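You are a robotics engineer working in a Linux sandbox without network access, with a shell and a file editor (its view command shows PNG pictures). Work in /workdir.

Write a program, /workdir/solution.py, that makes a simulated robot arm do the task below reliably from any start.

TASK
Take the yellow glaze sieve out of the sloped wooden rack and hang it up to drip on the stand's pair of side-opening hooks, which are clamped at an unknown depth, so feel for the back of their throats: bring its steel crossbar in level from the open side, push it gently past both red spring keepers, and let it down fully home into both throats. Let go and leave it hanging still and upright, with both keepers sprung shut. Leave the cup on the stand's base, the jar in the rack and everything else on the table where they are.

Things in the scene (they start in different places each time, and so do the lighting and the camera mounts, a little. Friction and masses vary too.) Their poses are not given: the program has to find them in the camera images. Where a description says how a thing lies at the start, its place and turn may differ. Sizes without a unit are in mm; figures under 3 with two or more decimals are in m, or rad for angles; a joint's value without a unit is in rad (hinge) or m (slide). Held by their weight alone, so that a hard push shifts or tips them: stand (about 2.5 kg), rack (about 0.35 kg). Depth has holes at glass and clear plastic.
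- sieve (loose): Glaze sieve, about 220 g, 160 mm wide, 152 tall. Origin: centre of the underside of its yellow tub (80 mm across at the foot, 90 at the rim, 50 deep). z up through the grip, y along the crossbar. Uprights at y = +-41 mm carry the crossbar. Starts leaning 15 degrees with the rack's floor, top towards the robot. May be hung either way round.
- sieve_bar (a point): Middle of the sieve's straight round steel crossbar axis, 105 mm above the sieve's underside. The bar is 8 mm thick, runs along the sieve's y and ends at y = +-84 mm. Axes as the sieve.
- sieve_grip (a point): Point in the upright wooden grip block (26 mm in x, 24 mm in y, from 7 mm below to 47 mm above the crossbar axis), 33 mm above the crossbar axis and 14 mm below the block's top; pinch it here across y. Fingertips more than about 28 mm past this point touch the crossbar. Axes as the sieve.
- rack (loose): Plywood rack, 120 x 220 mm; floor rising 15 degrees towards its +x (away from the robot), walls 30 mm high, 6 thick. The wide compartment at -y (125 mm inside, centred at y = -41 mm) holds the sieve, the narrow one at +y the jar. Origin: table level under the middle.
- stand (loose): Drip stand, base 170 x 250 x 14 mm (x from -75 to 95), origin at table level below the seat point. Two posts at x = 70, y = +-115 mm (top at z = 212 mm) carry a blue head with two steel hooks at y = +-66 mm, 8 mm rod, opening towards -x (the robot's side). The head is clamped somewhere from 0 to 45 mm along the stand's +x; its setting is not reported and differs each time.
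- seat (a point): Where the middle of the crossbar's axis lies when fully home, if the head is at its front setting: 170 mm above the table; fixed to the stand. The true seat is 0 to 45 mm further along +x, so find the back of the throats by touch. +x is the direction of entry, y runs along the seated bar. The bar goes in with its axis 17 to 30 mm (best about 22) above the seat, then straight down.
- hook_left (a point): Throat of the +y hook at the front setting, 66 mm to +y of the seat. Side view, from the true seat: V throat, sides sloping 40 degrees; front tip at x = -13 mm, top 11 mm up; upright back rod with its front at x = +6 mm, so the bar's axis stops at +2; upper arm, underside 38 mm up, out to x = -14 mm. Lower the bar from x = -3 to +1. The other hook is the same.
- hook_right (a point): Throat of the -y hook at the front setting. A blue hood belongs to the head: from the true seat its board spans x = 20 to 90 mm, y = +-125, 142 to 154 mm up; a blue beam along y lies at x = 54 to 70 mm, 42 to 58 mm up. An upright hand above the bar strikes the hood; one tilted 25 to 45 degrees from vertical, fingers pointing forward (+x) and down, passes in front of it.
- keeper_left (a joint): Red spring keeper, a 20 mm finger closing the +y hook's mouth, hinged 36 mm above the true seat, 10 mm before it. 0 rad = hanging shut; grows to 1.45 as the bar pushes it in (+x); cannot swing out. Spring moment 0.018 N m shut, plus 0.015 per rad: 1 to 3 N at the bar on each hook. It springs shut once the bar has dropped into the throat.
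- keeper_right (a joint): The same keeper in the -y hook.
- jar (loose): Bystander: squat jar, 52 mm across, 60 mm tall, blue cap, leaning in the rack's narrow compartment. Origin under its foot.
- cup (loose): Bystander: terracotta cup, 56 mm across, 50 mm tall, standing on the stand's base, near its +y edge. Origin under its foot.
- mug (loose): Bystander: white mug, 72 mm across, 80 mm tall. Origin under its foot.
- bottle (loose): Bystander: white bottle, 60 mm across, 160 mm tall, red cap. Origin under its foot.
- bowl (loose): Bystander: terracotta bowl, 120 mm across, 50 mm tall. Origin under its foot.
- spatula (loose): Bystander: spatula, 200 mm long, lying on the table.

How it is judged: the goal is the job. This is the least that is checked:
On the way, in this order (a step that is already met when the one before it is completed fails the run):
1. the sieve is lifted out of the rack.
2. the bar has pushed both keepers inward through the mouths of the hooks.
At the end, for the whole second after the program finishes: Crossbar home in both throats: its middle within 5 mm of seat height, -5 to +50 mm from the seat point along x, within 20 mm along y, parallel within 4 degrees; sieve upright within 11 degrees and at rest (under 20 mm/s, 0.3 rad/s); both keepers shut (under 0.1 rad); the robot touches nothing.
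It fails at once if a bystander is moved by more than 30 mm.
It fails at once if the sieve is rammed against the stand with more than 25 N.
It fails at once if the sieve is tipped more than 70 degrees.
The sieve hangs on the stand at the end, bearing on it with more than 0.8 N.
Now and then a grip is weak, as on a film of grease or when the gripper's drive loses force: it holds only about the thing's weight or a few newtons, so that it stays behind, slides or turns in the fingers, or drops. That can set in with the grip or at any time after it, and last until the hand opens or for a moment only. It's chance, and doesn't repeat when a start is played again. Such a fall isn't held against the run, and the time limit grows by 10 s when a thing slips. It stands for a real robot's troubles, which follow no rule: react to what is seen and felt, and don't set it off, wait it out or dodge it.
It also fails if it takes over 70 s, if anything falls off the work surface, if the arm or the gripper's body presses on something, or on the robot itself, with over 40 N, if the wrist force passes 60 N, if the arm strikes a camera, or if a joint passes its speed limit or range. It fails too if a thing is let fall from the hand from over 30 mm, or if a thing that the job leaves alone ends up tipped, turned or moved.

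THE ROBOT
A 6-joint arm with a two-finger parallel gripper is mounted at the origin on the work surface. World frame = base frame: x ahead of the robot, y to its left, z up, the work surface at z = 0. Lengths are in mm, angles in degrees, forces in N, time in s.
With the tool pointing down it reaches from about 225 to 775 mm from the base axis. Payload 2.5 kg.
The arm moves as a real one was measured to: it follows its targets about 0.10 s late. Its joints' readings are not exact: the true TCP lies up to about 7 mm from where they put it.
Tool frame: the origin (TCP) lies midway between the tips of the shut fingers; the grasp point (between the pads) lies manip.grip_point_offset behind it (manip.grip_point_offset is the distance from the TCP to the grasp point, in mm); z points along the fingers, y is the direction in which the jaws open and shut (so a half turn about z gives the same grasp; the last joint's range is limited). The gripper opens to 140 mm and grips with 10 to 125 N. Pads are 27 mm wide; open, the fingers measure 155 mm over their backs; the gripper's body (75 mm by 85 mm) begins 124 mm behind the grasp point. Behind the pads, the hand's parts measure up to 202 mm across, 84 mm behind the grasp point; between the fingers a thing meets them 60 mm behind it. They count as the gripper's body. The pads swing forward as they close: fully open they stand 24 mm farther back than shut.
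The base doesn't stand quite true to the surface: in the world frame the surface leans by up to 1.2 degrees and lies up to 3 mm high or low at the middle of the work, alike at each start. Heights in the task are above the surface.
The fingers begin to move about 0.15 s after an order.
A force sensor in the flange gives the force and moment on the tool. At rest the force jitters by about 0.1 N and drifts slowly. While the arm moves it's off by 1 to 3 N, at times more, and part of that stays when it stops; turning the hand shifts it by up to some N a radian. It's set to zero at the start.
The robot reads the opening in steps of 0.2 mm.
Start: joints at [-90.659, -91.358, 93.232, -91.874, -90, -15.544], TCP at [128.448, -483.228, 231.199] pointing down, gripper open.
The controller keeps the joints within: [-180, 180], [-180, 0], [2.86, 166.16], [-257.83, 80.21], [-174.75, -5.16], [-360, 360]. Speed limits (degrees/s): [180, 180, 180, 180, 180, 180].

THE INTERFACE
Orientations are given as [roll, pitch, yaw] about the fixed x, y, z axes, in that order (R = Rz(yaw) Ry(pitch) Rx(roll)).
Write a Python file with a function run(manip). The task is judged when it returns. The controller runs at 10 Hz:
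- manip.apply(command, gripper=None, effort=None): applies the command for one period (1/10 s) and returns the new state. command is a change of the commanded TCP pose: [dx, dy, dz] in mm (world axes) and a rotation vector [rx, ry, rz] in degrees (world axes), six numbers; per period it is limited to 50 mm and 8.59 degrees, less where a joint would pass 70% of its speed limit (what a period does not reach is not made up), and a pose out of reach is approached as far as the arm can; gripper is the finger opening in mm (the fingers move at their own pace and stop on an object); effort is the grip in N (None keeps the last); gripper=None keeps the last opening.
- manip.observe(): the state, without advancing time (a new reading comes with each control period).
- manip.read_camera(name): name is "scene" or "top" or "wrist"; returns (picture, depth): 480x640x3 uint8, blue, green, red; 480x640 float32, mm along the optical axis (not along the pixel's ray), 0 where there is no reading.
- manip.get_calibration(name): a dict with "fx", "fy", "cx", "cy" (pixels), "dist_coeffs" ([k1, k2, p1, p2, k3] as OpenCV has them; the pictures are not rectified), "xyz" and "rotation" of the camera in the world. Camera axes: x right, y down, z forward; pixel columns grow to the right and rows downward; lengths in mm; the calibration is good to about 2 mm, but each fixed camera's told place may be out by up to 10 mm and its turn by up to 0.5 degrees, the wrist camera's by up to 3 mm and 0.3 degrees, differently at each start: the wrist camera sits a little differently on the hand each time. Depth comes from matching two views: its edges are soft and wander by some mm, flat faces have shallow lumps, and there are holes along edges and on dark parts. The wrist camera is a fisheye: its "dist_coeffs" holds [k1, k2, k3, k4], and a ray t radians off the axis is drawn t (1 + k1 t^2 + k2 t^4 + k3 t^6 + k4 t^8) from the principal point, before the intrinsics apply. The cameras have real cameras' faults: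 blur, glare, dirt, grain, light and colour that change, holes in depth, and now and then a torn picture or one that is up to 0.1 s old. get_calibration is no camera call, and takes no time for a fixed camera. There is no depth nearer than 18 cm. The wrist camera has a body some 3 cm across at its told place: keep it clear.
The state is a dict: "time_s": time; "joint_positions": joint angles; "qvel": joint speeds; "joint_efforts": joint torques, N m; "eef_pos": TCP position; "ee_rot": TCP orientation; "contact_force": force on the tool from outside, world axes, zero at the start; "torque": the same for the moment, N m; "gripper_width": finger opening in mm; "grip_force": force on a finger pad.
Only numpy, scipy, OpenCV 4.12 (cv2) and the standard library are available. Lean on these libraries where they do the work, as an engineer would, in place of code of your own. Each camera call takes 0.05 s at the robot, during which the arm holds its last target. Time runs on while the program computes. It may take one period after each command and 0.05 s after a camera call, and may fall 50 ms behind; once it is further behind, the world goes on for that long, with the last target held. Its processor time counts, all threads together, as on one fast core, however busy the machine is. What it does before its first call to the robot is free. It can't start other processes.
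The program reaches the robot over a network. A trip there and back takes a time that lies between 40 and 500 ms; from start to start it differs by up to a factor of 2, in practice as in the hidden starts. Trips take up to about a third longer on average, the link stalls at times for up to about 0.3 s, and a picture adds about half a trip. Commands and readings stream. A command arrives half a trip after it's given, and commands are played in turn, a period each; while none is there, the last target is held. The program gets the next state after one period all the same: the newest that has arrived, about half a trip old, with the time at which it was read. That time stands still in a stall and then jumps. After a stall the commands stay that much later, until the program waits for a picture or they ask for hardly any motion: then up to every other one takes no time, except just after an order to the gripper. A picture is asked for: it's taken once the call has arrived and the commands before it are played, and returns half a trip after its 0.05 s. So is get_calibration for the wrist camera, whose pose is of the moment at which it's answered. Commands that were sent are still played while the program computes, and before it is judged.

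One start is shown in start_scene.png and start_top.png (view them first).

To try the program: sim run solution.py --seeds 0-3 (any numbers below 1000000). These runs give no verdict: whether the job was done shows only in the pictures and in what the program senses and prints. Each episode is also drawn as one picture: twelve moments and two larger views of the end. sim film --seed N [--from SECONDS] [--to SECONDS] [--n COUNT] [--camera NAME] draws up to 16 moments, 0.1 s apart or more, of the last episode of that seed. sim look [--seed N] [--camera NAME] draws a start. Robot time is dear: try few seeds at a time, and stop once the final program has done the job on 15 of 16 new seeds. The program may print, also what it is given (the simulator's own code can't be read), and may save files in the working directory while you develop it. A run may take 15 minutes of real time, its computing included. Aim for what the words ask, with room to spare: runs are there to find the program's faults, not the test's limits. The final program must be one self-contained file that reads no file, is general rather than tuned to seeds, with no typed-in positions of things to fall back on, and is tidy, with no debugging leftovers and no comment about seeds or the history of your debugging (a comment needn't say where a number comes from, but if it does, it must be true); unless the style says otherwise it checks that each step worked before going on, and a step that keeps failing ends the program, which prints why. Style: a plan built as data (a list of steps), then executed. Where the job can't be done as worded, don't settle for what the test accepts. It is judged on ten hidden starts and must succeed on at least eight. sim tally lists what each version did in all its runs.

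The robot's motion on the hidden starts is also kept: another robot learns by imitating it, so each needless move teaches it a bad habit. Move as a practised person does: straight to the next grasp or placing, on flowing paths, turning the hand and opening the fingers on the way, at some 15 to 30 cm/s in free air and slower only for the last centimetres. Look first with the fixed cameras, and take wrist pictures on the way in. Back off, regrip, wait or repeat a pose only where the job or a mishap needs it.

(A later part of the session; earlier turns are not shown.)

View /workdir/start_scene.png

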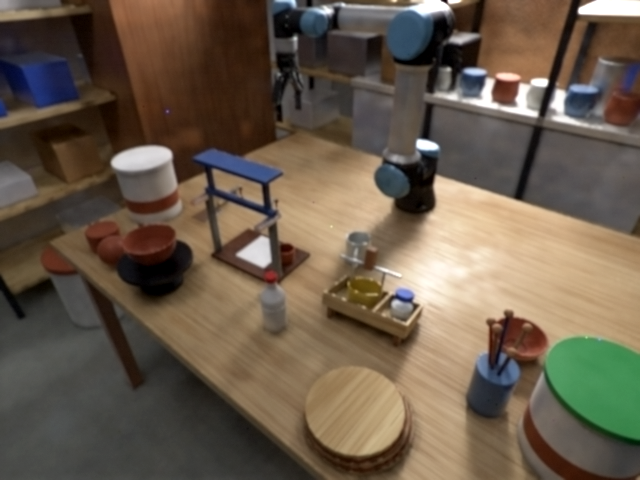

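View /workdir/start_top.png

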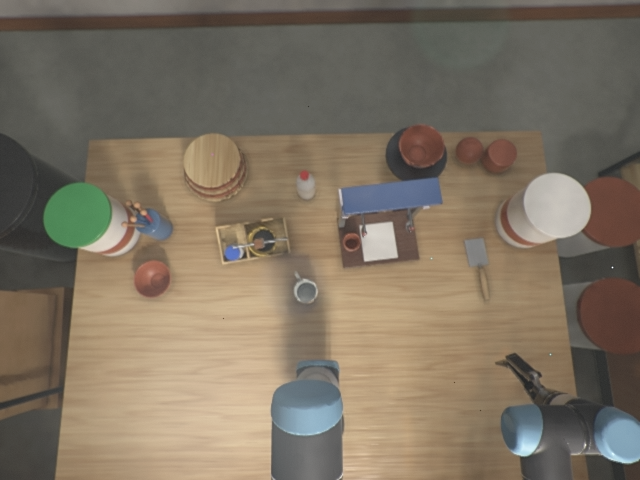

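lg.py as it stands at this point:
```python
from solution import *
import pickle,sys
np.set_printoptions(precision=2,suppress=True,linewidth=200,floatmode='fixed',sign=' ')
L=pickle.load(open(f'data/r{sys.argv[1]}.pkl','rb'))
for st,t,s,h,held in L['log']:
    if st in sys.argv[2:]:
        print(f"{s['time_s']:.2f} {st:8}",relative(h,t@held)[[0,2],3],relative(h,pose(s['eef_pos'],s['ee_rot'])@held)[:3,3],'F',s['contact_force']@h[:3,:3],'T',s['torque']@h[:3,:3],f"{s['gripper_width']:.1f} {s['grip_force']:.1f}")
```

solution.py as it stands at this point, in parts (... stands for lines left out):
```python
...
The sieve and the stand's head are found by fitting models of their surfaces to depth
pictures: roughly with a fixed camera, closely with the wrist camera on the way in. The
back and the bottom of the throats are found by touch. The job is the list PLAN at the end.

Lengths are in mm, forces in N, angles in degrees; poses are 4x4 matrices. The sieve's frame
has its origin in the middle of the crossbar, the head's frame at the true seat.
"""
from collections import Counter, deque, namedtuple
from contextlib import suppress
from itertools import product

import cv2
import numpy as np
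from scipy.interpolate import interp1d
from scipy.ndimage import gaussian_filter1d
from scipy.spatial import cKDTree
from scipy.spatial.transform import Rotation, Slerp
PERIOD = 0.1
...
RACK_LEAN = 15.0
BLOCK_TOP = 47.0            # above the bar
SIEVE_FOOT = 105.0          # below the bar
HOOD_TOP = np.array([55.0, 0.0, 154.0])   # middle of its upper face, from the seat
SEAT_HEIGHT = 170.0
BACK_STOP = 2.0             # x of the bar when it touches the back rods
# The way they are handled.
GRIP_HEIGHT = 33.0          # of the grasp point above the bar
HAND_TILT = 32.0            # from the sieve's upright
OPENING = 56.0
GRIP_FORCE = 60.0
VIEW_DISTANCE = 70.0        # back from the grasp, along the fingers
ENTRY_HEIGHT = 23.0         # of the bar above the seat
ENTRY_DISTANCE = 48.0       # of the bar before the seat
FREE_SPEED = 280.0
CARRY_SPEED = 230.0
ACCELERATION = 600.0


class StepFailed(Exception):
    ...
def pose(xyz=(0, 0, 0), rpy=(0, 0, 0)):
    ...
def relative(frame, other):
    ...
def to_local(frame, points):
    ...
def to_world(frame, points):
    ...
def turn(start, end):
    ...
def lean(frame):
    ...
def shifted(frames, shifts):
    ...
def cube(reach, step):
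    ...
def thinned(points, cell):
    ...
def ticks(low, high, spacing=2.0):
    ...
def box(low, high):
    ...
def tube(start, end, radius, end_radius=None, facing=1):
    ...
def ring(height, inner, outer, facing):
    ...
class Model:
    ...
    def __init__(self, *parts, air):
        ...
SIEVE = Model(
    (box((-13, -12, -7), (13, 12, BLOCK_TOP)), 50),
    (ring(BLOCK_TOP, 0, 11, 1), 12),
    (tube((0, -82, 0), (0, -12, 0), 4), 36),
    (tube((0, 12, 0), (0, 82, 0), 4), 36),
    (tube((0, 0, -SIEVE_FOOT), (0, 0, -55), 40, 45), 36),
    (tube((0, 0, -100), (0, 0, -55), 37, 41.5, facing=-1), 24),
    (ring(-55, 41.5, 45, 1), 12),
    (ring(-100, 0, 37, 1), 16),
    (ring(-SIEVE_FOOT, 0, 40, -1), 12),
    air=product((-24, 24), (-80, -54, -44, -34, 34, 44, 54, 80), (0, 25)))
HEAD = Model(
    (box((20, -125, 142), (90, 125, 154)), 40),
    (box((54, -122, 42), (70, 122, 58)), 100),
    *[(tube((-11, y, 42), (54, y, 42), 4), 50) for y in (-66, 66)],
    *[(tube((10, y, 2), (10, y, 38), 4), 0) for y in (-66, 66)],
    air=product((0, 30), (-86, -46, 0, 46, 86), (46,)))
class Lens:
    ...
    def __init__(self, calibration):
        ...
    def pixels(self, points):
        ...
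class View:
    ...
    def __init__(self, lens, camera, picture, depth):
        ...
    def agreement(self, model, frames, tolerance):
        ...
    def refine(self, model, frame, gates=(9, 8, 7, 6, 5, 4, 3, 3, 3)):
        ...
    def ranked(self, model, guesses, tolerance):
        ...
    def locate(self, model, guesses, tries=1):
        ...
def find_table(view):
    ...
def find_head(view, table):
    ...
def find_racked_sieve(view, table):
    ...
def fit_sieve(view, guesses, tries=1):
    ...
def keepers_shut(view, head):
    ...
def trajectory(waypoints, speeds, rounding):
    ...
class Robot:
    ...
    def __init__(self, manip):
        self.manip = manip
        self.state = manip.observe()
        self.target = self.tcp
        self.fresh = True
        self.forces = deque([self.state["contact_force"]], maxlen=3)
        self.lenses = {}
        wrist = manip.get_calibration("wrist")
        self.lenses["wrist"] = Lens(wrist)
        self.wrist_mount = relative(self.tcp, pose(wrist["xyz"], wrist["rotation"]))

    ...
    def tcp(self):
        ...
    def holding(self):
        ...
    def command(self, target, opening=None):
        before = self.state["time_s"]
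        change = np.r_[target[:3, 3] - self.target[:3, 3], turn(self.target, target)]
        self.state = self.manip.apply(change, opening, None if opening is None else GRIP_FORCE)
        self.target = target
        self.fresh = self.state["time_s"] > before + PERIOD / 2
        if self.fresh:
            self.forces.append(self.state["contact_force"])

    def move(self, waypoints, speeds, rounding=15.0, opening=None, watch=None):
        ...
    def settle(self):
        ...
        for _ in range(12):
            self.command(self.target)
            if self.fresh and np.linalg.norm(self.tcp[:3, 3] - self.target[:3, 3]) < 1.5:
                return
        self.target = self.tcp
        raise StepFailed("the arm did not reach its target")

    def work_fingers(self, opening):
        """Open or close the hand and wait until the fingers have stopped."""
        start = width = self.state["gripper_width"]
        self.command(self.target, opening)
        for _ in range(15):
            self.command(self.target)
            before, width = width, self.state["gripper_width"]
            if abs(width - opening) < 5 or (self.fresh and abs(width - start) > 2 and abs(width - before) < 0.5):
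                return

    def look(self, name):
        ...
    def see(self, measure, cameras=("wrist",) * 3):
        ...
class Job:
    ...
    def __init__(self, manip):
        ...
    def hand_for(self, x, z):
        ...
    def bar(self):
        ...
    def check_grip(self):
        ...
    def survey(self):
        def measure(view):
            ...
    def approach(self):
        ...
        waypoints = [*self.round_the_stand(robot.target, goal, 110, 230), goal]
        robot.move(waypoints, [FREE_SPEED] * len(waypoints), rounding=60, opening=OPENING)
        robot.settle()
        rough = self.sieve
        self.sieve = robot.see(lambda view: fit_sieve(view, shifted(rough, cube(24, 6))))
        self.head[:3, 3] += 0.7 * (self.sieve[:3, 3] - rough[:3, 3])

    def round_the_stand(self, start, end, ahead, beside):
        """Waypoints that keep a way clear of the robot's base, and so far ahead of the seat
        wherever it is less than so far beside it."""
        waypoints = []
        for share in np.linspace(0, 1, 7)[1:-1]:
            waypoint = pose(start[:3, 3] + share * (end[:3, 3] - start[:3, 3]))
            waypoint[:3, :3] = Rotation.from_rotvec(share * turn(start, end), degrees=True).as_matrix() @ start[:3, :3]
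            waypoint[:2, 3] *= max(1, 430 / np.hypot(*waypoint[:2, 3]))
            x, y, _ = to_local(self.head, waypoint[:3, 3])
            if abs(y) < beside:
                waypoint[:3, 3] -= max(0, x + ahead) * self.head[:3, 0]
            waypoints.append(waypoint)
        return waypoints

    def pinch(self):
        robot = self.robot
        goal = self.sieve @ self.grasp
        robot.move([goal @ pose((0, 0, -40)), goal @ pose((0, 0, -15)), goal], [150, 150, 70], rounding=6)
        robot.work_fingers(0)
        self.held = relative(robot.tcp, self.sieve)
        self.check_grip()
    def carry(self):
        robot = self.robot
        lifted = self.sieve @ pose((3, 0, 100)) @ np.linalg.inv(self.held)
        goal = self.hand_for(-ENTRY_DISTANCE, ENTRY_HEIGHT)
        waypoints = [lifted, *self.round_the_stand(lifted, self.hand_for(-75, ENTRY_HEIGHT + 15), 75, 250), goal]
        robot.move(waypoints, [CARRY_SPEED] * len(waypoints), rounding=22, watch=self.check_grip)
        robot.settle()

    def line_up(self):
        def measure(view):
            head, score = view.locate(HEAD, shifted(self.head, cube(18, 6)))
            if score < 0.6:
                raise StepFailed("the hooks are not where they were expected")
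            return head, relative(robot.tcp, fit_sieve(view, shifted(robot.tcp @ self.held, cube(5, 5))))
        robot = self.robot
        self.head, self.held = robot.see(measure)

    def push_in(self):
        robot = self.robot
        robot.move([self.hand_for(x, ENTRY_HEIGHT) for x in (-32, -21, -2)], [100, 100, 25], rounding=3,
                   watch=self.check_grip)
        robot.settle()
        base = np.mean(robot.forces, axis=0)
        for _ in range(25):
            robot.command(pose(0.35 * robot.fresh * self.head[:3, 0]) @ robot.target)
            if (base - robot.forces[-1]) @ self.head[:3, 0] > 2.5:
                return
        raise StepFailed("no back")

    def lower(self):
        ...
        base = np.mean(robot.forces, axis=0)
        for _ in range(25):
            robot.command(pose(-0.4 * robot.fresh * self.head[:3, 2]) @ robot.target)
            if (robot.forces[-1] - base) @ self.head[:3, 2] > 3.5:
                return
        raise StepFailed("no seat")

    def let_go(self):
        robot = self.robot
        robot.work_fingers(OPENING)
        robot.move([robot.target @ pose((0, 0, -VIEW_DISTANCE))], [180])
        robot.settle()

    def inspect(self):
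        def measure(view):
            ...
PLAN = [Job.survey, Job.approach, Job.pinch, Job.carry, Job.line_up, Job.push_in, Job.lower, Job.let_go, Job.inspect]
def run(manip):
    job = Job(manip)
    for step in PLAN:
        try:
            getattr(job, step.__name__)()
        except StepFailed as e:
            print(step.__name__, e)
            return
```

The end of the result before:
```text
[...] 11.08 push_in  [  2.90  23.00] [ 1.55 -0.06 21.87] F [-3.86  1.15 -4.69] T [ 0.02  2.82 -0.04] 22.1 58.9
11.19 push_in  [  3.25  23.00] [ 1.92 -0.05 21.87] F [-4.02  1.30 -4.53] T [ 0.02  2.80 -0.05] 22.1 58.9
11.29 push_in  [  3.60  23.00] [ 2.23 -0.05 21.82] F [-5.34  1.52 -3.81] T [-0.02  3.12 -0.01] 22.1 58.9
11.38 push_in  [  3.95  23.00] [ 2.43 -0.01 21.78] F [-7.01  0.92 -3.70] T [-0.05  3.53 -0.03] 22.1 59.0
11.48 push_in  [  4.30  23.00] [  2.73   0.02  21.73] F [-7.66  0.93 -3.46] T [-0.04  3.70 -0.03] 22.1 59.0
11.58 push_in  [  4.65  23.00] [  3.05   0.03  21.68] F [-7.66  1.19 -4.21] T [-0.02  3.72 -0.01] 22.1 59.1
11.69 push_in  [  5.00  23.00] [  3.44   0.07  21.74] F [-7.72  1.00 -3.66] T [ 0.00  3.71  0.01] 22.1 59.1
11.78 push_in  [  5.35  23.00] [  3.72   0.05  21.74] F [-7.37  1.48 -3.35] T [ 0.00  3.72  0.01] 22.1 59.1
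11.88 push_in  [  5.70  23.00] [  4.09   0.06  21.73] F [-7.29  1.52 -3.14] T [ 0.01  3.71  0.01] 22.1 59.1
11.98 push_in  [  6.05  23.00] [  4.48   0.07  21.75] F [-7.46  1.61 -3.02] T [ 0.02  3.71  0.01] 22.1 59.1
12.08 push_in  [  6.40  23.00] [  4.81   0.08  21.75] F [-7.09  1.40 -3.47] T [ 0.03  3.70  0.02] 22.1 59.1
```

```bash
cd /workdir; python3 lg.py 1 push_in lower let_go | tail -48;  python3 lg.py 2 pinch carry lower
```

View /workdir/pics/film_10_1.png

```text
9.80 push_in  [-0.25 23.00] [-1.50 -0.04 21.82] F [-10.05  -5.34  -9.05] T [-0.15  3.22 -0.09] 21.9 58.7
9.90 push_in  [  0.10  23.00] [-1.19 -0.02 21.79] F [-10.16  -5.28  -8.67] T [-0.14  3.20 -0.08] 21.9 58.7
10.00 push_in  [  0.45  23.00] [-0.82 -0.03 21.84] F [-10.00  -5.69  -8.75] T [-0.15  3.19 -0.09] 21.9 58.7
10.10 push_in  [  0.80  23.00] [-0.48 -0.03 21.82] F [-9.98 -5.11 -8.45] T [-0.12  3.18 -0.08] 21.9 58.7
10.20 push_in  [  1.15  23.00] [-0.13 -0.03 21.79] F [-9.82 -5.03 -8.98] T [-0.13  3.17 -0.08] 21.9 58.7
10.30 push_in  [  1.50  23.00] [ 0.24 -0.04 21.83] F [-9.42 -5.29 -8.81] T [-0.13  3.15 -0.08] 21.9 58.6
10.40 push_in  [  1.85  23.00] [ 0.59 -0.04 21.83] F [-9.69 -4.88 -8.92] T [-0.13  3.14 -0.08] 21.9 58.6
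10.49 push_in  [  2.20  23.00] [ 0.93 -0.05 21.82] F [-9.64 -4.79 -9.29] T [-0.12  3.13 -0.07] 21.9 58.6
10.59 push_in  [  2.55  23.00] [ 1.25 -0.06 21.81] F [-9.52 -4.57 -8.93] T [-0.13  3.12 -0.07] 21.9 58.6
10.70 push_in  [  2.90  23.00] [ 1.64 -0.03 21.81] F [-9.14 -4.68 -8.86] T [-0.12  3.09 -0.07] 21.9 58.6
10.80 push_in  [  3.25  23.00] [ 1.99 -0.04 21.84] F [-9.58 -4.78 -8.94] T [-0.13  3.07 -0.07] 21.9 58.6
10.90 push_in  [  3.60  23.00] [ 2.35 -0.05 21.83] F [-9.70 -4.48 -8.67] T [-0.11  3.14 -0.08] 21.9 58.6
11.00 push_in  [  3.95  23.00] [ 2.62 -0.04 21.78] F [-11.20  -4.64  -8.99] T [-0.20  3.58 -0.17] 21.9 58.7
11.10 push_in  [  4.30  23.00] [ 2.86 -0.01 21.70] F [-12.50  -5.37  -8.69] T [-0.23  3.86 -0.20] 21.9 58.7
11.20 push_in  [  4.65  23.00] [  3.17   0.01  21.68] F [-12.89  -5.03  -8.91] T [-0.23  3.89 -0.19] 21.9 58.7
11.30 push_in  [  5.00  23.00] [  3.54   0.02  21.72] F [-13.28  -5.30  -8.72] T [-0.22  3.91 -0.19] 21.9 58.8
11.40 lower    [  3.01  22.67] [  3.86   0.03  21.73] F [-12.76  -5.06  -8.67] T [-0.17  3.80 -0.15] 21.9 58.8
11.50 lower    [  0.32  22.17] [  2.85   0.04  21.41] F [-11.97  -4.51 -10.42] T [-0.05  3.85 -0.10] 21.9 58.7
11.60 lower    [-0.99 20.12] [ 0.90 -0.11 21.14] F [-8.11 -4.79 -9.84] T [-0.14  2.78 -0.08] 21.9 58.5
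11.69 lower    [-1.00 16.44] [-0.78 -0.11 20.04] F [-9.06 -5.51 -8.21] T [-0.24  2.95 -0.14] 21.9 58.6
11.80 lower    [-1.00 12.75] [-1.47 -0.01 17.24] F [-8.32 -4.34 -7.83] T [-0.12  2.74 -0.06] 21.9 58.7
11.89 lower    [-1.00  9.05] [-1.55 -0.01 13.95] F [-6.83 -5.06 -8.94] T [-0.12  2.55 -0.08] 21.9 58.7
11.99 lower    [-1.00  5.36] [-1.24 -0.10 10.58] F [-5.98 -4.77 -6.39] T [-0.13  1.66 -0.06] 21.9 58.8
12.10 lower    [-1.00  3.00] [-1.19 -0.09  6.72] F [-6.27 -4.84 -6.45] T [-0.12  1.69 -0.05] 21.9 58.8
12.20 lower    [-1.00  3.00] [-1.22 -0.11  3.79] F [-6.19 -4.56 -6.55] T [-0.11  1.71 -0.05] 21.9 58.8
12.31 lower    [-1.00  2.60] [-1.23 -0.11  2.61] F [-6.98 -4.25 -6.18] T [-0.10  1.71 -0.04] 21.9 58.8
12.40 lower    [-1.00  2.20] [-1.20 -0.08  2.35] F [-7.22 -4.34 -6.02] T [-0.12  1.70 -0.05] 21.9 58.8
12.50 lower    [-1.00  1.80] [-1.19 -0.07  2.00] F [-6.15 -4.20 -5.99] T [-0.11  1.68 -0.05] 21.9 58.8
12.60 lower    [-1.00  1.40] [-1.20 -0.08  1.56] F [-5.97 -4.06 -6.04] T [-0.11  1.68 -0.05] 21.9 58.8
12.70 lower    [-1.00  1.00] [-1.20 -0.08  1.19] F [-6.13 -4.32 -6.32] T [-0.10  1.68 -0.05] 21.9 58.8
12.80 lower    [-1.00  0.60] [-1.19 -0.08  0.78] F [-5.93 -3.83 -6.16] T [-0.10  1.65 -0.05] 21.9 58.8
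12.91 lower    [-1.00  0.20] [-1.09 -0.07  0.51] F [-5.47 -4.51 -5.22] T [-0.13  1.36 -0.06] 21.9 58.8
13.00 lower    [-1.00 -0.20] [-1.01 -0.06  0.25] F [-4.78 -4.60 -4.43] T [-0.14  1.10 -0.04] 21.9 58.8
13.10 lower    [-1.00 -0.60] [-0.88 -0.06  0.06] F [-4.39 -4.34 -3.75] T [-0.15  0.84 -0.04] 21.9 58.9
13.20 lower    [-1.00 -1.00] [-0.78 -0.05 -0.18] F [-4.14 -4.53 -2.49] T [-0.17  0.57 -0.04] 21.9 59.0
13.30 let_go   [-1.00 -1.00] [-0.65 -0.05 -0.37] F [-3.85 -5.24 -2.38] T [-0.20  0.30 -0.03] 21.9 59.1
13.40 let_go   [-1.00 -1.00] [-0.59 -0.06 -0.45] F [-4.33 -5.06 -1.70] T [-0.20  0.26 -0.03] 21.9 59.1
13.51 let_go   [-1.00 -1.00] [-0.97 -0.05 -0.97] F [-6.86 -4.67 -3.75] T [-0.12  1.31 -0.05] 44.3 0.0
13.60 let_go   [-1.00 -1.00] [-0.99 -0.02 -0.97] F [-6.83 -4.78 -3.74] T [-0.13  1.28 -0.05] 56.0 0.0
13.70 let_go   [-2.53  1.47] [-1.02 -0.02 -0.97] F [-6.43 -4.72 -4.09] T [-0.12  1.28 -0.05] 56.0 0.0
13.80 let_go   [-7.13  8.87] [-1.97 -0.04  0.39] F [-5.65 -4.86 -4.24] T [-0.12  1.25 -0.05] 56.0 0.0
13.89 let_go   [-14.80  21.21] [-4.85 -0.10  4.84] F [-5.94 -4.09 -4.87] T [-0.10  1.26 -0.03] 56.0 0.0
13.99 let_go   [-24.14  36.25] [-10.76  -0.06  14.35] F [-6.31 -4.26 -3.89] T [-0.11  1.27 -0.05] 56.0 0.0
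14.11 let_go   [-31.80  48.59] [-20.39   0.10  30.23] F [-6.43 -4.41 -3.60] T [-0.12  1.29 -0.05] 56.0 0.0
14.20 let_go   [-36.40  55.99] [-27.87   0.26  42.54] F [-7.08 -4.47 -4.23] T [-0.13  1.33 -0.04] 56.0 0.0
14.30 let_go   [-37.94  58.46] [-33.84   0.31  52.35] F [-6.86 -4.59 -3.52] T [-0.14  1.31 -0.07] 56.0 0.0
14.40 let_go   [-37.94  58.46] [-36.88   0.31  57.22] F [-5.75 -5.55 -3.81] T [-0.14  1.27 -0.07] 56.0 0.0
14.50 let_go   [-37.94  58.46] [-37.78   0.28  58.50] F [-6.10 -4.73 -4.04] T [-0.12  1.28 -0.05] 56.0 0.0
4.50 pinch    [  5.80 -10.41] [  3.84 565.95 -10.10] F [-1.86  7.32  2.48] T [ 0.29  1.33  0.07] 56.0 0.0
4.60 pinch    [ 11.82 -11.29] [  5.02 565.08 -10.28] F [-2.18  7.55  2.88] T [ 0.32  1.35  0.10] 56.0 0.0
4.69 pinch    [ 21.63 -12.85] [  8.72 562.32 -10.79] F [-1.27  7.07  2.24] T [ 0.27  1.30  0.07] 56.0 0.0
4.80 pinch    [ 30.19 -16.35] [ 16.50 556.43 -11.91] F [-1.10  7.79  3.11] T [ 0.27  1.31  0.08] 56.0 0.0
4.90 pinch    [ 39.26 -24.24] [ 25.36 550.35 -14.39] F [-1.85  7.78  2.93] T [ 0.26  1.26  0.05] 56.0 0.0
5.00 pinch    [ 45.84 -30.51] [ 34.27 546.32 -19.86] F [-2.30  6.96  3.26] T [ 0.29  1.26  0.06] 56.0 0.0
5.09 pinch    [ 50.43 -34.90] [ 41.38 544.06 -26.28] F [-1.31  7.64  3.21] T [ 0.28  1.28  0.08] 56.0 0.0
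5.20 pinch    [ 54.89 -39.16] [ 47.63 542.40 -32.39] F [-1.07  7.76  2.70] T [ 0.29  1.30  0.09] 56.0 0.0
5.29 pinch    [ 56.70 -40.89] [ 51.96 541.35 -36.43] F [-1.88  7.00  2.69] T [ 0.30  1.29  0.08] 56.0 0.0
5.40 pinch    [ 56.70 -40.89] [ 55.43 540.51 -39.82] F [-1.21  6.86  2.92] T [ 0.30  1.28  0.07] 56.0 0.0
5.50 pinch    [ 56.70 -40.89] [ 56.51 540.21 -40.84] F [-1.67  6.95  2.66] T [ 0.31  1.30  0.07] 56.0 0.0
5.60 pinch    [ 56.70 -40.89] [ 56.68 540.21 -40.91] F [-1.82  7.42  2.76] T [ 0.29  1.30  0.07] 37.8 0.0
5.70 pinch    [ 56.70 -40.89] [ 56.68 540.33 -40.91] F [-2.57  7.99  3.08] T [ 0.51  1.40  0.19] 21.9 59.3
5.80 pinch    [ 56.70 -40.89] [ 56.68 540.31 -40.90] F [-2.40  7.70  3.06] T [ 0.49  1.42  0.16] 21.9 59.3
5.90 carry    [ 56.07 -38.04] [ 56.72 540.25 -40.87] F [-2.28  7.82  2.88] T [ 0.51  1.41  0.19] 21.9 59.3
5.99 carry    [ 54.13 -29.76] [ 56.22 540.24 -40.05] F [-2.67  7.28  0.69] T [ 0.42  1.75  0.06] 21.9 59.0
6.10 carry    [ 50.89 -15.88] [ 54.86 540.48 -34.63] F [-1.29  7.89 -0.74] T [ 0.43  1.80  0.09] 21.9 59.0
6.19 carry    [ 46.35   3.50] [ 52.65 540.94 -25.08] F [-1.12  8.26 -0.32] T [ 0.43  1.78  0.08] 21.9 59.0
6.30 carry    [ 41.29  24.58] [ 48.73 541.88  -7.71] F [-0.86  7.52 -0.56] T [ 0.43  1.79  0.09] 21.9 59.0
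6.40 carry    [ 37.12  39.81] [  44.17  542.62   12.26] F [-1.33  8.63  1.07] T [ 0.43  1.74  0.10] 21.9 59.0
6.50 carry    [ 33.85  48.45] [  39.70  541.79   30.62] F [-1.38  7.39  1.04] T [ 0.46  1.70  0.13] 21.9 59.0
6.59 carry    [ 30.60  53.15] [  36.15  538.59   42.23] F [-1.28  7.48  1.02] T [ 0.44  1.70  0.11] 21.9 59.0
6.70 carry    [ 26.55  54.73] [  32.43  530.55   50.02] F [-2.67  7.73  1.42] T [ 0.53  1.68  0.21] 21.9 59.0
6.80 carry    [ 22.12  54.33] [  28.76  517.03   53.31] F [-0.83  9.13  0.01] T [ 0.50  1.70  0.20] 21.9 59.1
6.89 carry    [ 17.69  53.59] [  25.00  499.57   54.06] F [-1.25  7.31  0.51] T [ 0.41  1.68  0.12] 21.9 59.0
6.99 carry    [ 13.26  52.82] [  20.58  478.00   53.61] F [-0.66  7.41  0.69] T [ 0.35  1.69  0.09] 21.9 59.0
7.09 carry    [  8.84  52.06] [  16.16  455.98   52.90] F [-1.05  8.25  0.85] T [ 0.32  1.67  0.09] 21.9 59.0
7.19 carry    [  4.41  51.30] [  11.72  433.89   52.12] F [-0.82  7.52  0.51] T [ 0.30  1.66  0.08] 21.9 59.1
7.30 carry    [-0.01 50.55] [   6.91  410.02   51.29] F [-1.25  6.90 -0.38] T [ 0.30  1.66  0.09] 21.9 59.1
7.40 carry    [-4.43 49.79] [   2.47  387.97   50.48] F [-0.82  7.48  0.60] T [ 0.26  1.64  0.11] 21.9 59.1
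7.50 carry    [-8.86 49.04] [ -1.93 365.93  49.76] F [-0.92  7.29  1.26] T [ 0.25  1.63  0.09] 21.9 59.1
7.59 carry    [-13.42  48.29] [ -6.00 345.73  49.01] F [-0.53  7.56  0.02] T [ 0.23  1.60  0.10] 21.9 59.1
7.69 carry    [-18.92  47.56] [-10.47 323.71  48.28] F [-0.92  7.41  0.39] T [ 0.20  1.57  0.11] 21.9 59.1
7.80 carry    [-27.01  46.87] [-15.90 300.05  47.47] F [-1.10  7.33  1.76] T [ 0.18  1.50  0.09] 21.9 59.1
7.90 carry    [-38.09  46.22] [-22.70 278.90  46.72] F [-0.52  7.73  0.87] T [ 0.15  1.47  0.10] 21.9 59.0
7.99 carry    [-50.60  45.59] [-31.29 260.50  46.10] F [-0.28  7.80  1.75] T [ 0.13  1.48  0.09] 21.9 59.0
8.09 carry    [-63.12  44.96] [-42.77 241.33  45.46] F [-0.44  7.50  0.79] T [ 0.12  1.49  0.09] 21.9 59.0
8.20 carry    [-74.03  44.32] [-56.15 221.04  44.85] F [-0.61  8.83 -0.09] T [ 0.13  1.53  0.11] 21.9 59.0
8.30 carry    [-80.82  43.64] [-67.77 202.14  44.29] F [-1.28  8.38  0.88] T [ 0.13  1.58  0.10] 21.9 59.1
8.40 carry    [-83.25  42.91] [-76.61 182.42  43.74] F [-0.55  7.83  0.78] T [ 0.11  1.57  0.12] 21.9 59.1
8.50 carry    [-83.64  42.10] [-81.45 161.45  43.24] F [-0.87  7.91  0.20] T [ 0.10  1.50  0.12] 21.9 59.1
8.60 carry    [-82.68  40.89] [-83.18 139.54  42.54] F [-1.08  9.16  0.10] T [ 0.07  1.45  0.12] 21.9 59.1
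8.70 carry    [-79.02  38.61] [-83.08 117.34  41.59] F [-0.70  7.23  0.11] T [ 0.04  1.43  0.09] 21.9 59.1
8.80 carry    [-72.46  35.19] [-80.93  95.43  39.88] F [-0.82  6.89  0.69] T [ 0.02  1.42  0.10] 21.9 59.0
8.90 carry    [-64.57  31.24] [-76.00  74.13  37.22] F [-1.40  6.76 -0.11] T [-0.00  1.37  0.08] 21.9 59.0
9.00 carry    [-57.34  27.64] [-69.04  53.43  33.57] F [-0.61  6.96  0.30] T [-0.03  1.32  0.09] 21.9 59.0
9.10 carry    [-52.15  25.06] [-61.60  34.08  29.72] F [-0.57  6.43  0.45] T [-0.10  1.25  0.04] 21.9 59.0
9.20 carry    [-49.06  23.53] [-55.42  18.29  26.39] F [ 0.82  7.06  1.15] T [-0.14  1.22  0.04] 21.9 59.0
9.29 carry    [-48.00  23.00] [-51.46   8.28  24.28] F [ 0.60  8.55  0.81] T [-0.10  1.24  0.09] 21.9 59.0
9.40 carry    [-48.00  23.00] [-48.94   1.99  22.96] F [-0.24  7.44 -0.33] T [-0.12  1.23  0.06] 21.9 59.0
9.49 carry    [-48.00  23.00] [-48.25   0.35  22.72] F [ 0.30  7.20  0.13] T [-0.06  1.27  0.09] 21.9 59.0
13.11 lower    [  2.40  22.64] [  3.22   0.02  21.96] F [-6.68  7.88 -0.97] T [ 0.08  3.53  0.38] 21.9 59.3
13.21 lower    [-0.11 22.04] [ 2.58 -0.02 21.80] F [-5.06  6.71 -2.24] T [-0.22  3.23  0.16] 21.9 58.9
13.32 lower    [-1.00 19.56] [  0.70   0.14  21.41] F [-1.34  8.15 -2.65] T [-0.02  2.41  0.16] 21.9 58.8
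13.42 lower    [-1.00 15.98] [-0.90  0.09 20.00] F [-3.21  7.33 -0.73] T [-0.01  2.51  0.16] 21.9 59.0
13.51 lower    [-1.00 12.40] [-1.40  0.02 17.52] F [-2.39  7.77  0.00] T [-0.04  2.31  0.15] 21.9 59.0
13.62 lower    [-1.00  8.82] [-1.43  0.13 13.71] F [-1.80  7.38 -2.69] T [-0.04  2.15  0.14] 21.9 58.9
13.70 lower    [-1.00  5.24] [-1.17  0.06 11.07] F [-0.11  7.58  0.23] T [-0.03  1.27  0.13] 21.9 59.1
13.82 lower    [-1.00  3.00] [-1.12  0.08  6.99] F [ 0.71  7.04  0.09] T [-0.02  1.30  0.13] 21.9 59.1
13.92 lower    [-1.00  3.00] [-1.15  0.12  4.05] F [-0.47  7.88 -0.00] T [-0.02  1.31  0.13] 21.9 59.1
14.01 lower    [-1.00  2.60] [-1.19  0.13  2.83] F [ 0.01  7.49  0.56] T [-0.02  1.31  0.13] 21.9 59.0
14.11 lower    [-1.00  2.20] [-1.14  0.08  2.56] F [-0.07  7.46  1.01] T [-0.02  1.28  0.13] 21.9 59.0
14.21 lower    [-1.00  1.80] [-1.14  0.06  2.20] F [ 0.18  7.75  1.02] T [-0.02  1.28  0.14] 21.9 59.1
14.31 lower    [-1.00  1.40] [-1.13  0.09  1.79] F [-0.15  7.73  0.95] T [-0.02  1.29  0.13] 21.9 59.0
14.42 lower    [-1.00  1.00] [-1.11  0.06  1.40] F [-0.44  7.69  0.89] T [-0.04  1.16  0.15] 21.9 59.0
14.52 lower    [-1.00  0.60] [-1.03  0.05  1.11] F [-0.11  7.89  1.54] T [-0.07  0.95  0.17] 21.9 59.1
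14.62 lower    [-1.00  0.20] [-0.93  0.05  0.84] F [ 0.73  7.99  2.22] T [-0.08  0.67  0.18] 21.9 59.1
14.72 lower    [-1.00 -0.20] [-0.81  0.04  0.59] F [ 1.33  7.78  3.55] T [-0.07  0.37  0.18] 21.9 59.2
14.82 lower    [-1.00 -0.60] [-0.72 -0.02  0.39] F [ 1.75  7.65  4.34] T [-0.05  0.05  0.17] 21.9 59.2
```

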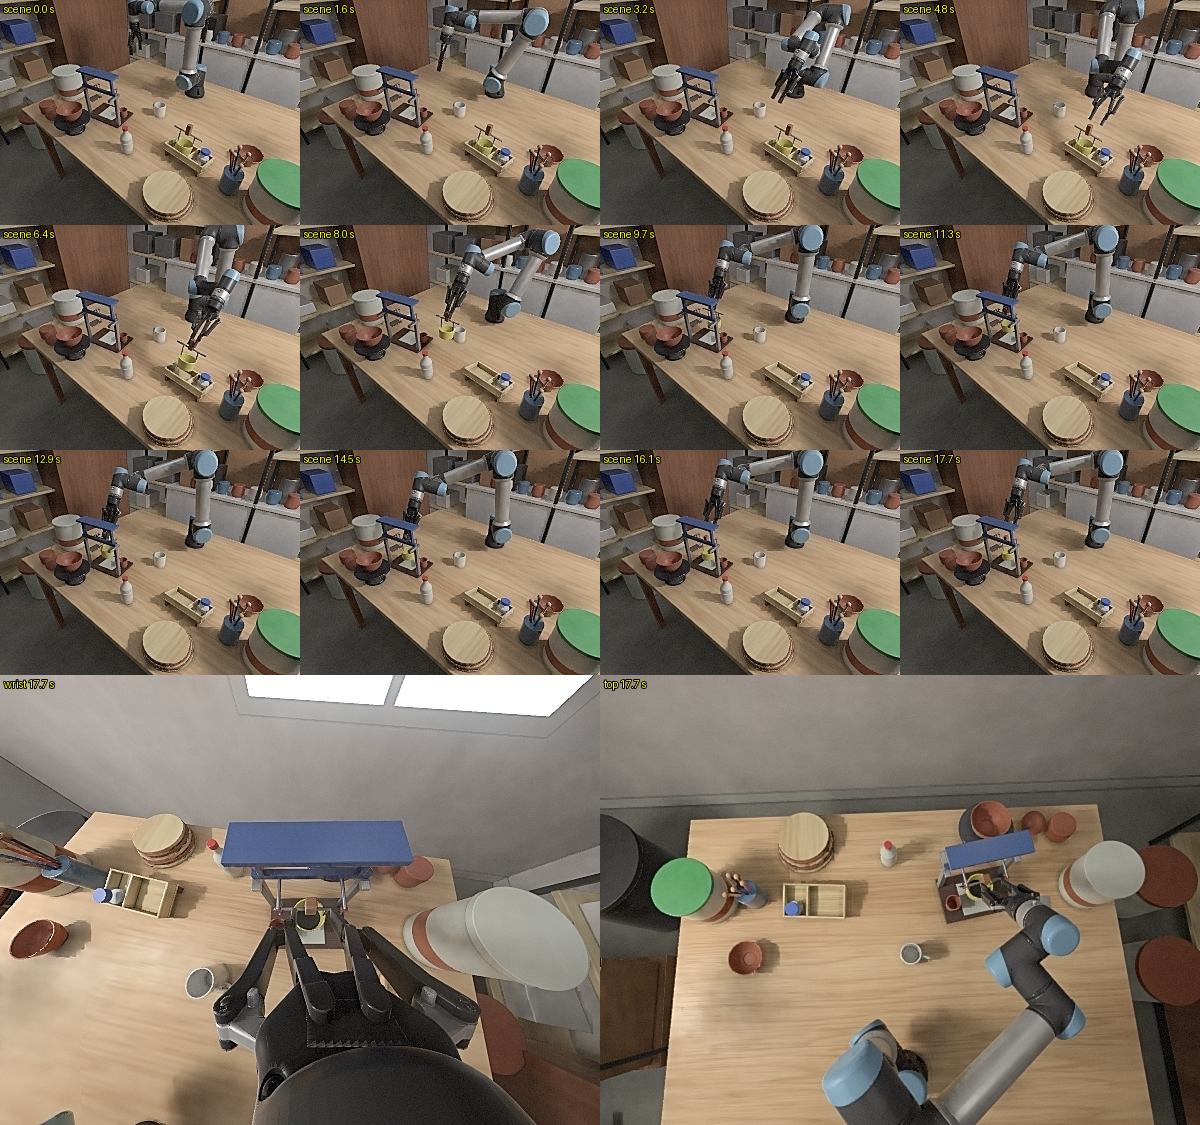

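```bash
cd /workdir; python3 - <<'E'
s=open('solution.py').read()
s=s.replace('''        self.forces = deque([self.state["contact_force"]], maxlen=3)\n''','').replace('''        if self.fresh:
            self.forces.append(self.state["contact_force"])
''','').replace('Counter, deque,','Counter,')
s=s.replace('''    def work_fingers(''','''    def feel(self, direction, reach, load, rise, pace):
        """Creep on, `pace` mm a period, until load() has risen; False if it never does.
        While the link stalls nothing can be felt, so the arm waits."""
        readings = [load()]
        for _ in range(round(reach / pace)):
            self.command(pose(pace * direction) @ self.target)
            while not self.fresh:
                self.command(self.target)
            if load() - np.median(readings[-7:]) > rise:
                return True
            readings.append(load())
        return False

    def work_fingers(''')
a=s.index('    def push_in');b=s.index('    def let_go')
s=s[:a]+'''    def resistance(self):
        """The moment about the bar's direction, in N m. A push on the bar shows in it more
        cleanly than in the force: 0.25 N m for each newton."""
        return self.robot.state["torque"] @ self.head[:3, 1]

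    def support(self):
        """The moment by which something bears the sieve, about 0.15 N m for each newton."""
        return self.robot.state["torque"] @ self.robot.tcp[:3, 1]

    def push_in(self):
        def watch():
            self.check_grip()
            if self.resistance() - free > 3.0:
                raise StepFailed("the bar is blocked")
        robot, free = self.robot, self.resistance()
        robot.move([self.hand_for(x, ENTRY_HEIGHT) for x in (-32, -21, 0.5)], [100, 100, 25], rounding=3,
                   watch=watch)
        robot.command(robot.target)
        if self.resistance() - free < 0.4:
            raise StepFailed("the keepers' springs are not felt")

    def feel_back(self):
        if not self.robot.feel(self.head[:3, 0], 6, self.resistance, 0.09, pace=0.3):
            raise StepFailed("the back of the throats is not felt")
        self.head = self.head @ pose((self.bar()[0] - BACK_STOP, 0, 0))

    def lower(self):
        robot = self.robot
        robot.move([self.hand_for(-1, z) for z in (ENTRY_HEIGHT - 1, 3)], [30, 40], rounding=1)
        robot.command(robot.target)
        if not robot.feel(-self.head[:3, 2], 6, self.support, 0.3, pace=0.45):
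            raise StepFailed("the throats do not take the sieve's weight")

'''+s[b:]
a=s.index('    def round_the_stand');b=s.index('    def pinch')
s=s[:a]+'''    def round_the_stand(self, start, end, ahead, beside):
        """Waypoints of the flattest arc between two poses that keeps away from the robot's base
        and, wherever it is less than so far beside the seat, stays so far ahead of it."""
        shares = np.linspace(0, 1, 17)[1:-1, None]
        chord = start[:3, 3] + shares * (end[:3, 3] - start[:3, 3])
        bows = np.array([(x, y, 0) for x, y in product(range(-200, 201, 10), repeat=2)])
        arcs = chord + 4 * shares * (1 - shares) * bows[:, None]
        x, y, _ = np.moveaxis(to_local(self.head, arcs), -1, 0)
        inmost = min(430, np.hypot(*start[:2, 3]), np.hypot(*end[:2, 3]))
        trespass = (np.minimum(x + ahead, beside - abs(y)).clip(0).max(1)
                    + 0.3 * (inmost - np.hypot(arcs[..., 0], arcs[..., 1])).clip(0).max(1))
        waypoints = shifted(np.eye(4), arcs[np.argmin(20 * trespass + np.linalg.norm(bows, axis=1))])
        waypoints[:, :3, :3] = Rotation.from_rotvec(shares * turn(start, end), degrees=True).as_matrix() @ start[:3, :3]
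        return list(waypoints)

'''+s[b:]
s=s.replace("self.round_the_stand(lifted, self.hand_for(-75, ENTRY_HEIGHT + 15), 75, 250)","self.round_the_stand(lifted, goal, 38, 230)")
s=s.replace('''            print(step.__name__, e)
''','''            print('FAILED', step.__name__, e)
            for _ in range(8): job.robot.command(job.robot.target)
            for n in ('wrist','top','scene'): job.robot.look(n)
''')
s=s.replace("ENTRY_DISTANCE = 48.0","ENTRY_DISTANCE = 52.0").replace("goal, 38, 230","goal, 42, 230")
open('solution.py','w').write(s)
E
cat solution.py wrap.py > dev.py; sim run dev.py --seeds 2-9
```

```text
seed 2: ran (13.75 s, 0.33 s of it while the program computed)
  peaks (forces smoothed over 0.04 s; joint_speed as a share of its limit): {'wrist_N': 6.09, 'joint_speed': 0.35}
  printed:
    0.3 survey w140.0 g0 sieve [ 575.3 -260.7  126.5    0.   -15.3   -8.9] head [539.  177.9 172.3  -0.7  -0.3  -9.9]
    3.0 approach w56.0 g0 sieve [ 566.3 -261.5  133.7   -1.   -14.8   -5.4] head [532.7 177.4 177.3  -0.7  -0.3  -9.9]
    7.8 line_up w22.1 g59 head [533.2 175.8 167.8  -0.4  -1.1 -10. ] held [ 0.3 -0.8  0.1  0.  -0.  -0.2]
    9.4 push_in w22.1 g59 bar [-1.4 -0.  21.9]
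    10.9 lower w22.1 g59 bar [-1.  -0.1  0. ]
    12.4 inspect w56.0 g0 REL [-0.2  0.8 -0.2  0.3  0.1  0.9]
    log 3
seed 3: ran (14.35 s, 0.28 s of it while the program computed)
  peaks (forces smoothed over 0.04 s; joint_speed as a share of its limit): {'wrist_N': 5.86, 'joint_speed': 0.32}
  printed:
    0.1 survey w140.0 g0 sieve [501.  199.6 124.4  -1.2 -14.9   0.3] head [ 577.9 -218.1  177.5   -1.2    0.1    1.8]
    3.9 approach w56.0 g0 sieve [501.7 210.8 130.2   0.1 -15.   -0.7] head [ 578.3 -210.3  181.6   -1.2    0.1    1.8]
    8.4 line_up w21.9 g59 head [ 579.7 -215.6  176.    -1.1   -0.4    1.6] held [-0.5 -0.4 -0.4 -0.2  0.1 -0. ]
    10.0 push_in w21.9 g59 bar [-1.   0.1 22. ]
    11.4 lower w21.9 g59 bar [-1.1  0.   0.6]
    13.0 inspect w56.0 g0 REL [-0.1  0.7 -0.3 -0.2 -0.3 -0.1]
    log 4
seed 4: ran (14.11 s, 0.3 s of it while the program computed)
  peaks (forces smoothed over 0.04 s; joint_speed as a share of its limit): {'wrist_N': 5.72, 'joint_speed': 0.25}
  printed:
    0.2 survey w140.0 g0 sieve [ 536.  -276.4  112.    -0.7  -14.9    6.2] head [541.2 261.  153.6  -0.7   0.2  10.8]
    2.7 approach w56.0 g0 sieve [ 544.2 -285.2  133.2   -1.3  -14.6   10.4] head [547.  254.8 168.4  -0.7   0.2  10.8]
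    8.1 line_up w22.1 g59 head [548.7 259.2 166.3  -0.6  -0.5  10.6] held [ 0.1 -0.4  0.5 -0.1  0.4  0.1]
    9.7 push_in w22.1 g59 bar [-1.3  0.  21.9]
    11.2 lower w22.1 g59 bar [-1.1 -0.  -0. ]
    12.7 inspect w56.0 g0 REL [-0.   0.6 -0.6 -0.3 -0.5 -0.5]
    log 5
seed 5: ran (16.35 s, 0.37 s of it while the program computed)
  peaks (forces smoothed over 0.04 s; joint_speed as a share of its limit): {'wrist_N': 6.32, 'joint_speed': 0.39}
  printed:
    0.1 survey w140.0 g0 sieve [551.9 264.5 111.3  -0.8 -15.1 -11.8] head [ 521.8 -201.7  166.1   -0.8    0.    -4.9]
    4.3 approach w56.0 g0 sieve [551.4 261.  129.8   0.2 -15.3 -10.9] head [ 521.4 -204.1  179.    -0.8    0.    -4.9]
    9.0 line_up w22.1 g59 head [ 528.5 -206.4  174.7   -1.1   -0.6   -5.4] held [-0.  -1.4 -0.2  0.   0.2 -0.1]
    10.6 push_in w22.1 g59 bar [-3.   0.1 21.9]
    11.9 lower w22.1 g59 bar [-1.1  0.1  1.1]
    13.8 inspect w56.0 g0 REL [ 0.1  0.9  0.1  0.2  0.6 -0. ]
    FAILED inspect a keeper is not shut
    log 6
seed 6: ran (13.97 s, 0.33 s of it while the program computed)
  peaks (forces smoothed over 0.04 s; joint_speed as a share of its limit): {'wrist_N': 6.64, 'joint_speed': 0.29}
  printed:
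    0.1 survey w140.0 g0 sieve [ 615.2 -327.7  123.1   -1.1  -15.3  -11.7] head [541.1 269.4 160.3  -1.1  -0.2  -2.8]
    3.0 approach w56.0 g0 sieve [ 611.3 -324.1  139.9   -0.9  -14.6   -9.6] head [538.4 271.9 172.1  -1.1  -0.2  -2.8]
    8.3 line_up w21.7 g60 head [544.8 271.3 171.2  -0.3  -0.5  -3.2] held [ 0.9 -0.9 -0.4 -0.1 -0.5  0.2]
    9.8 push_in w21.7 g60 bar [-2.1 -0.  21.7]
    11.2 lower w21.7 g60 bar [-1.1 -0.1  0.8]
    12.6 inspect w56.0 g0 REL [ 0.   1.2 -0.1  0.3  0.9  0.4]
    log 7
seed 7: ran (14.62 s, 0.29 s of it while the program computed)
  peaks (forces smoothed over 0.04 s; joint_speed as a share of its limit): {'wrist_N': 5.98, 'joint_speed': 0.3}
  printed:
    0.2 survey w140.0 g0 sieve [594.1 227.2 113.4  -1.8 -15.2   9.4] head [ 576.5 -166.5  171.2   -0.9   -0.5   -5.5]
    4.2 approach w56.0 g0 sieve [594.1 227.  129.6  -0.5 -14.6   9.7] head [ 576.5 -166.6  182.6   -0.9   -0.5   -5.5]
    8.7 line_up w21.9 g59 head [ 578.  -169.9  175.4   -1.2   -0.5   -6.6] held [-0.2  0.5 -0.4 -0.3  0.1  0.1]
    10.2 push_in w21.9 g59 bar [-1.6  0.1 21.9]
    11.6 lower w21.9 g59 bar [-1.1  0.1  0.7]
    13.2 inspect w56.0 g0 REL [0.1 0.3 0.1 0.1 0.4 0.5]
    log 8
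seed 8: ran (14.23 s, 0.31 s of it while the program computed)
  peaks (forces smoothed over 0.04 s; joint_speed as a share of its limit): {'wrist_N': 5.98, 'joint_speed': 0.27}
  printed:
    0.2 survey w140.0 g0 sieve [ 590.7 -230.6  129.4   -1.8  -15.    -2.6] head [574.9 263.1 169.6  -0.9   0.2   6.6]
    3.1 approach w56.0 g0 sieve [ 589.9 -227.   133.9   -1.   -15.2   -1.8] head [574.3 265.7 172.8  -0.9   0.2   6.6]
    8.0 line_up w22.1 g58 head [578.4 271.  168.   -0.6  -0.7   6. ] held [ 0.4  0.3  0.6 -0.2  0.1 -0.1]
    9.5 push_in w22.1 g58 bar [-1.4  0.  21.7]
    11.0 lower w22.1 g59 bar [-1.1 -0.   0. ]
    12.9 inspect w56.0 g0 REL [-0.5  0.7 -0.7 -0.1 -0.4 -0.1]
    log 9
seed 9: ran (14.02 s, 0.31 s of it while the program computed)
  peaks (forces smoothed over 0.04 s; joint_speed as a share of its limit): {'wrist_N': 5.66, 'joint_speed': 0.41}
  printed:
    0.1 survey w140.0 g0 sieve [618.1 156.3 116.1  -1.7 -14.9   9.3] head [ 592.1 -166.4  169.4   -0.9   -0.     6. ]
    4.1 approach w56.0 g0 sieve [608.1 143.4 132.3  -0.6 -14.9   8.1] head [ 585.  -175.4  180.7   -0.9   -0.     6. ]
    8.3 line_up w21.9 g59 head [ 585.1 -174.6  175.7   -1.2   -0.8    6. ] held [ 0.4 -1.2 -0.5  0.2 -0.1 -0. ]
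    9.8 push_in w21.9 g59 bar [-1.1  0.  22.1]
    11.2 lower w21.9 g59 bar [-1.   0.   0.8]
    12.7 inspect w56.0 g0 REL [ 0.2 -0.4  0.4 -0.3  0.1  0.8]
    log 10
seed 2 drawn, picture: /workdir/pics/film_18_2.png
seed 3 drawn, picture: /workdir/pics/film_18_3.png
seed 4 drawn, picture: /workdir/pics/film_18_4.png
seed 5 drawn, picture: /workdir/pics/film_18_5.png
seed 6 drawn, picture: /workdir/pics/film_18_6.png
seed 7 drawn, picture: /workdir/pics/film_18_7.png
seed 8 drawn, picture: /workdir/pics/film_18_8.png
seed 9 drawn, picture: /workdir/pics/film_18_9.png
8 run
```

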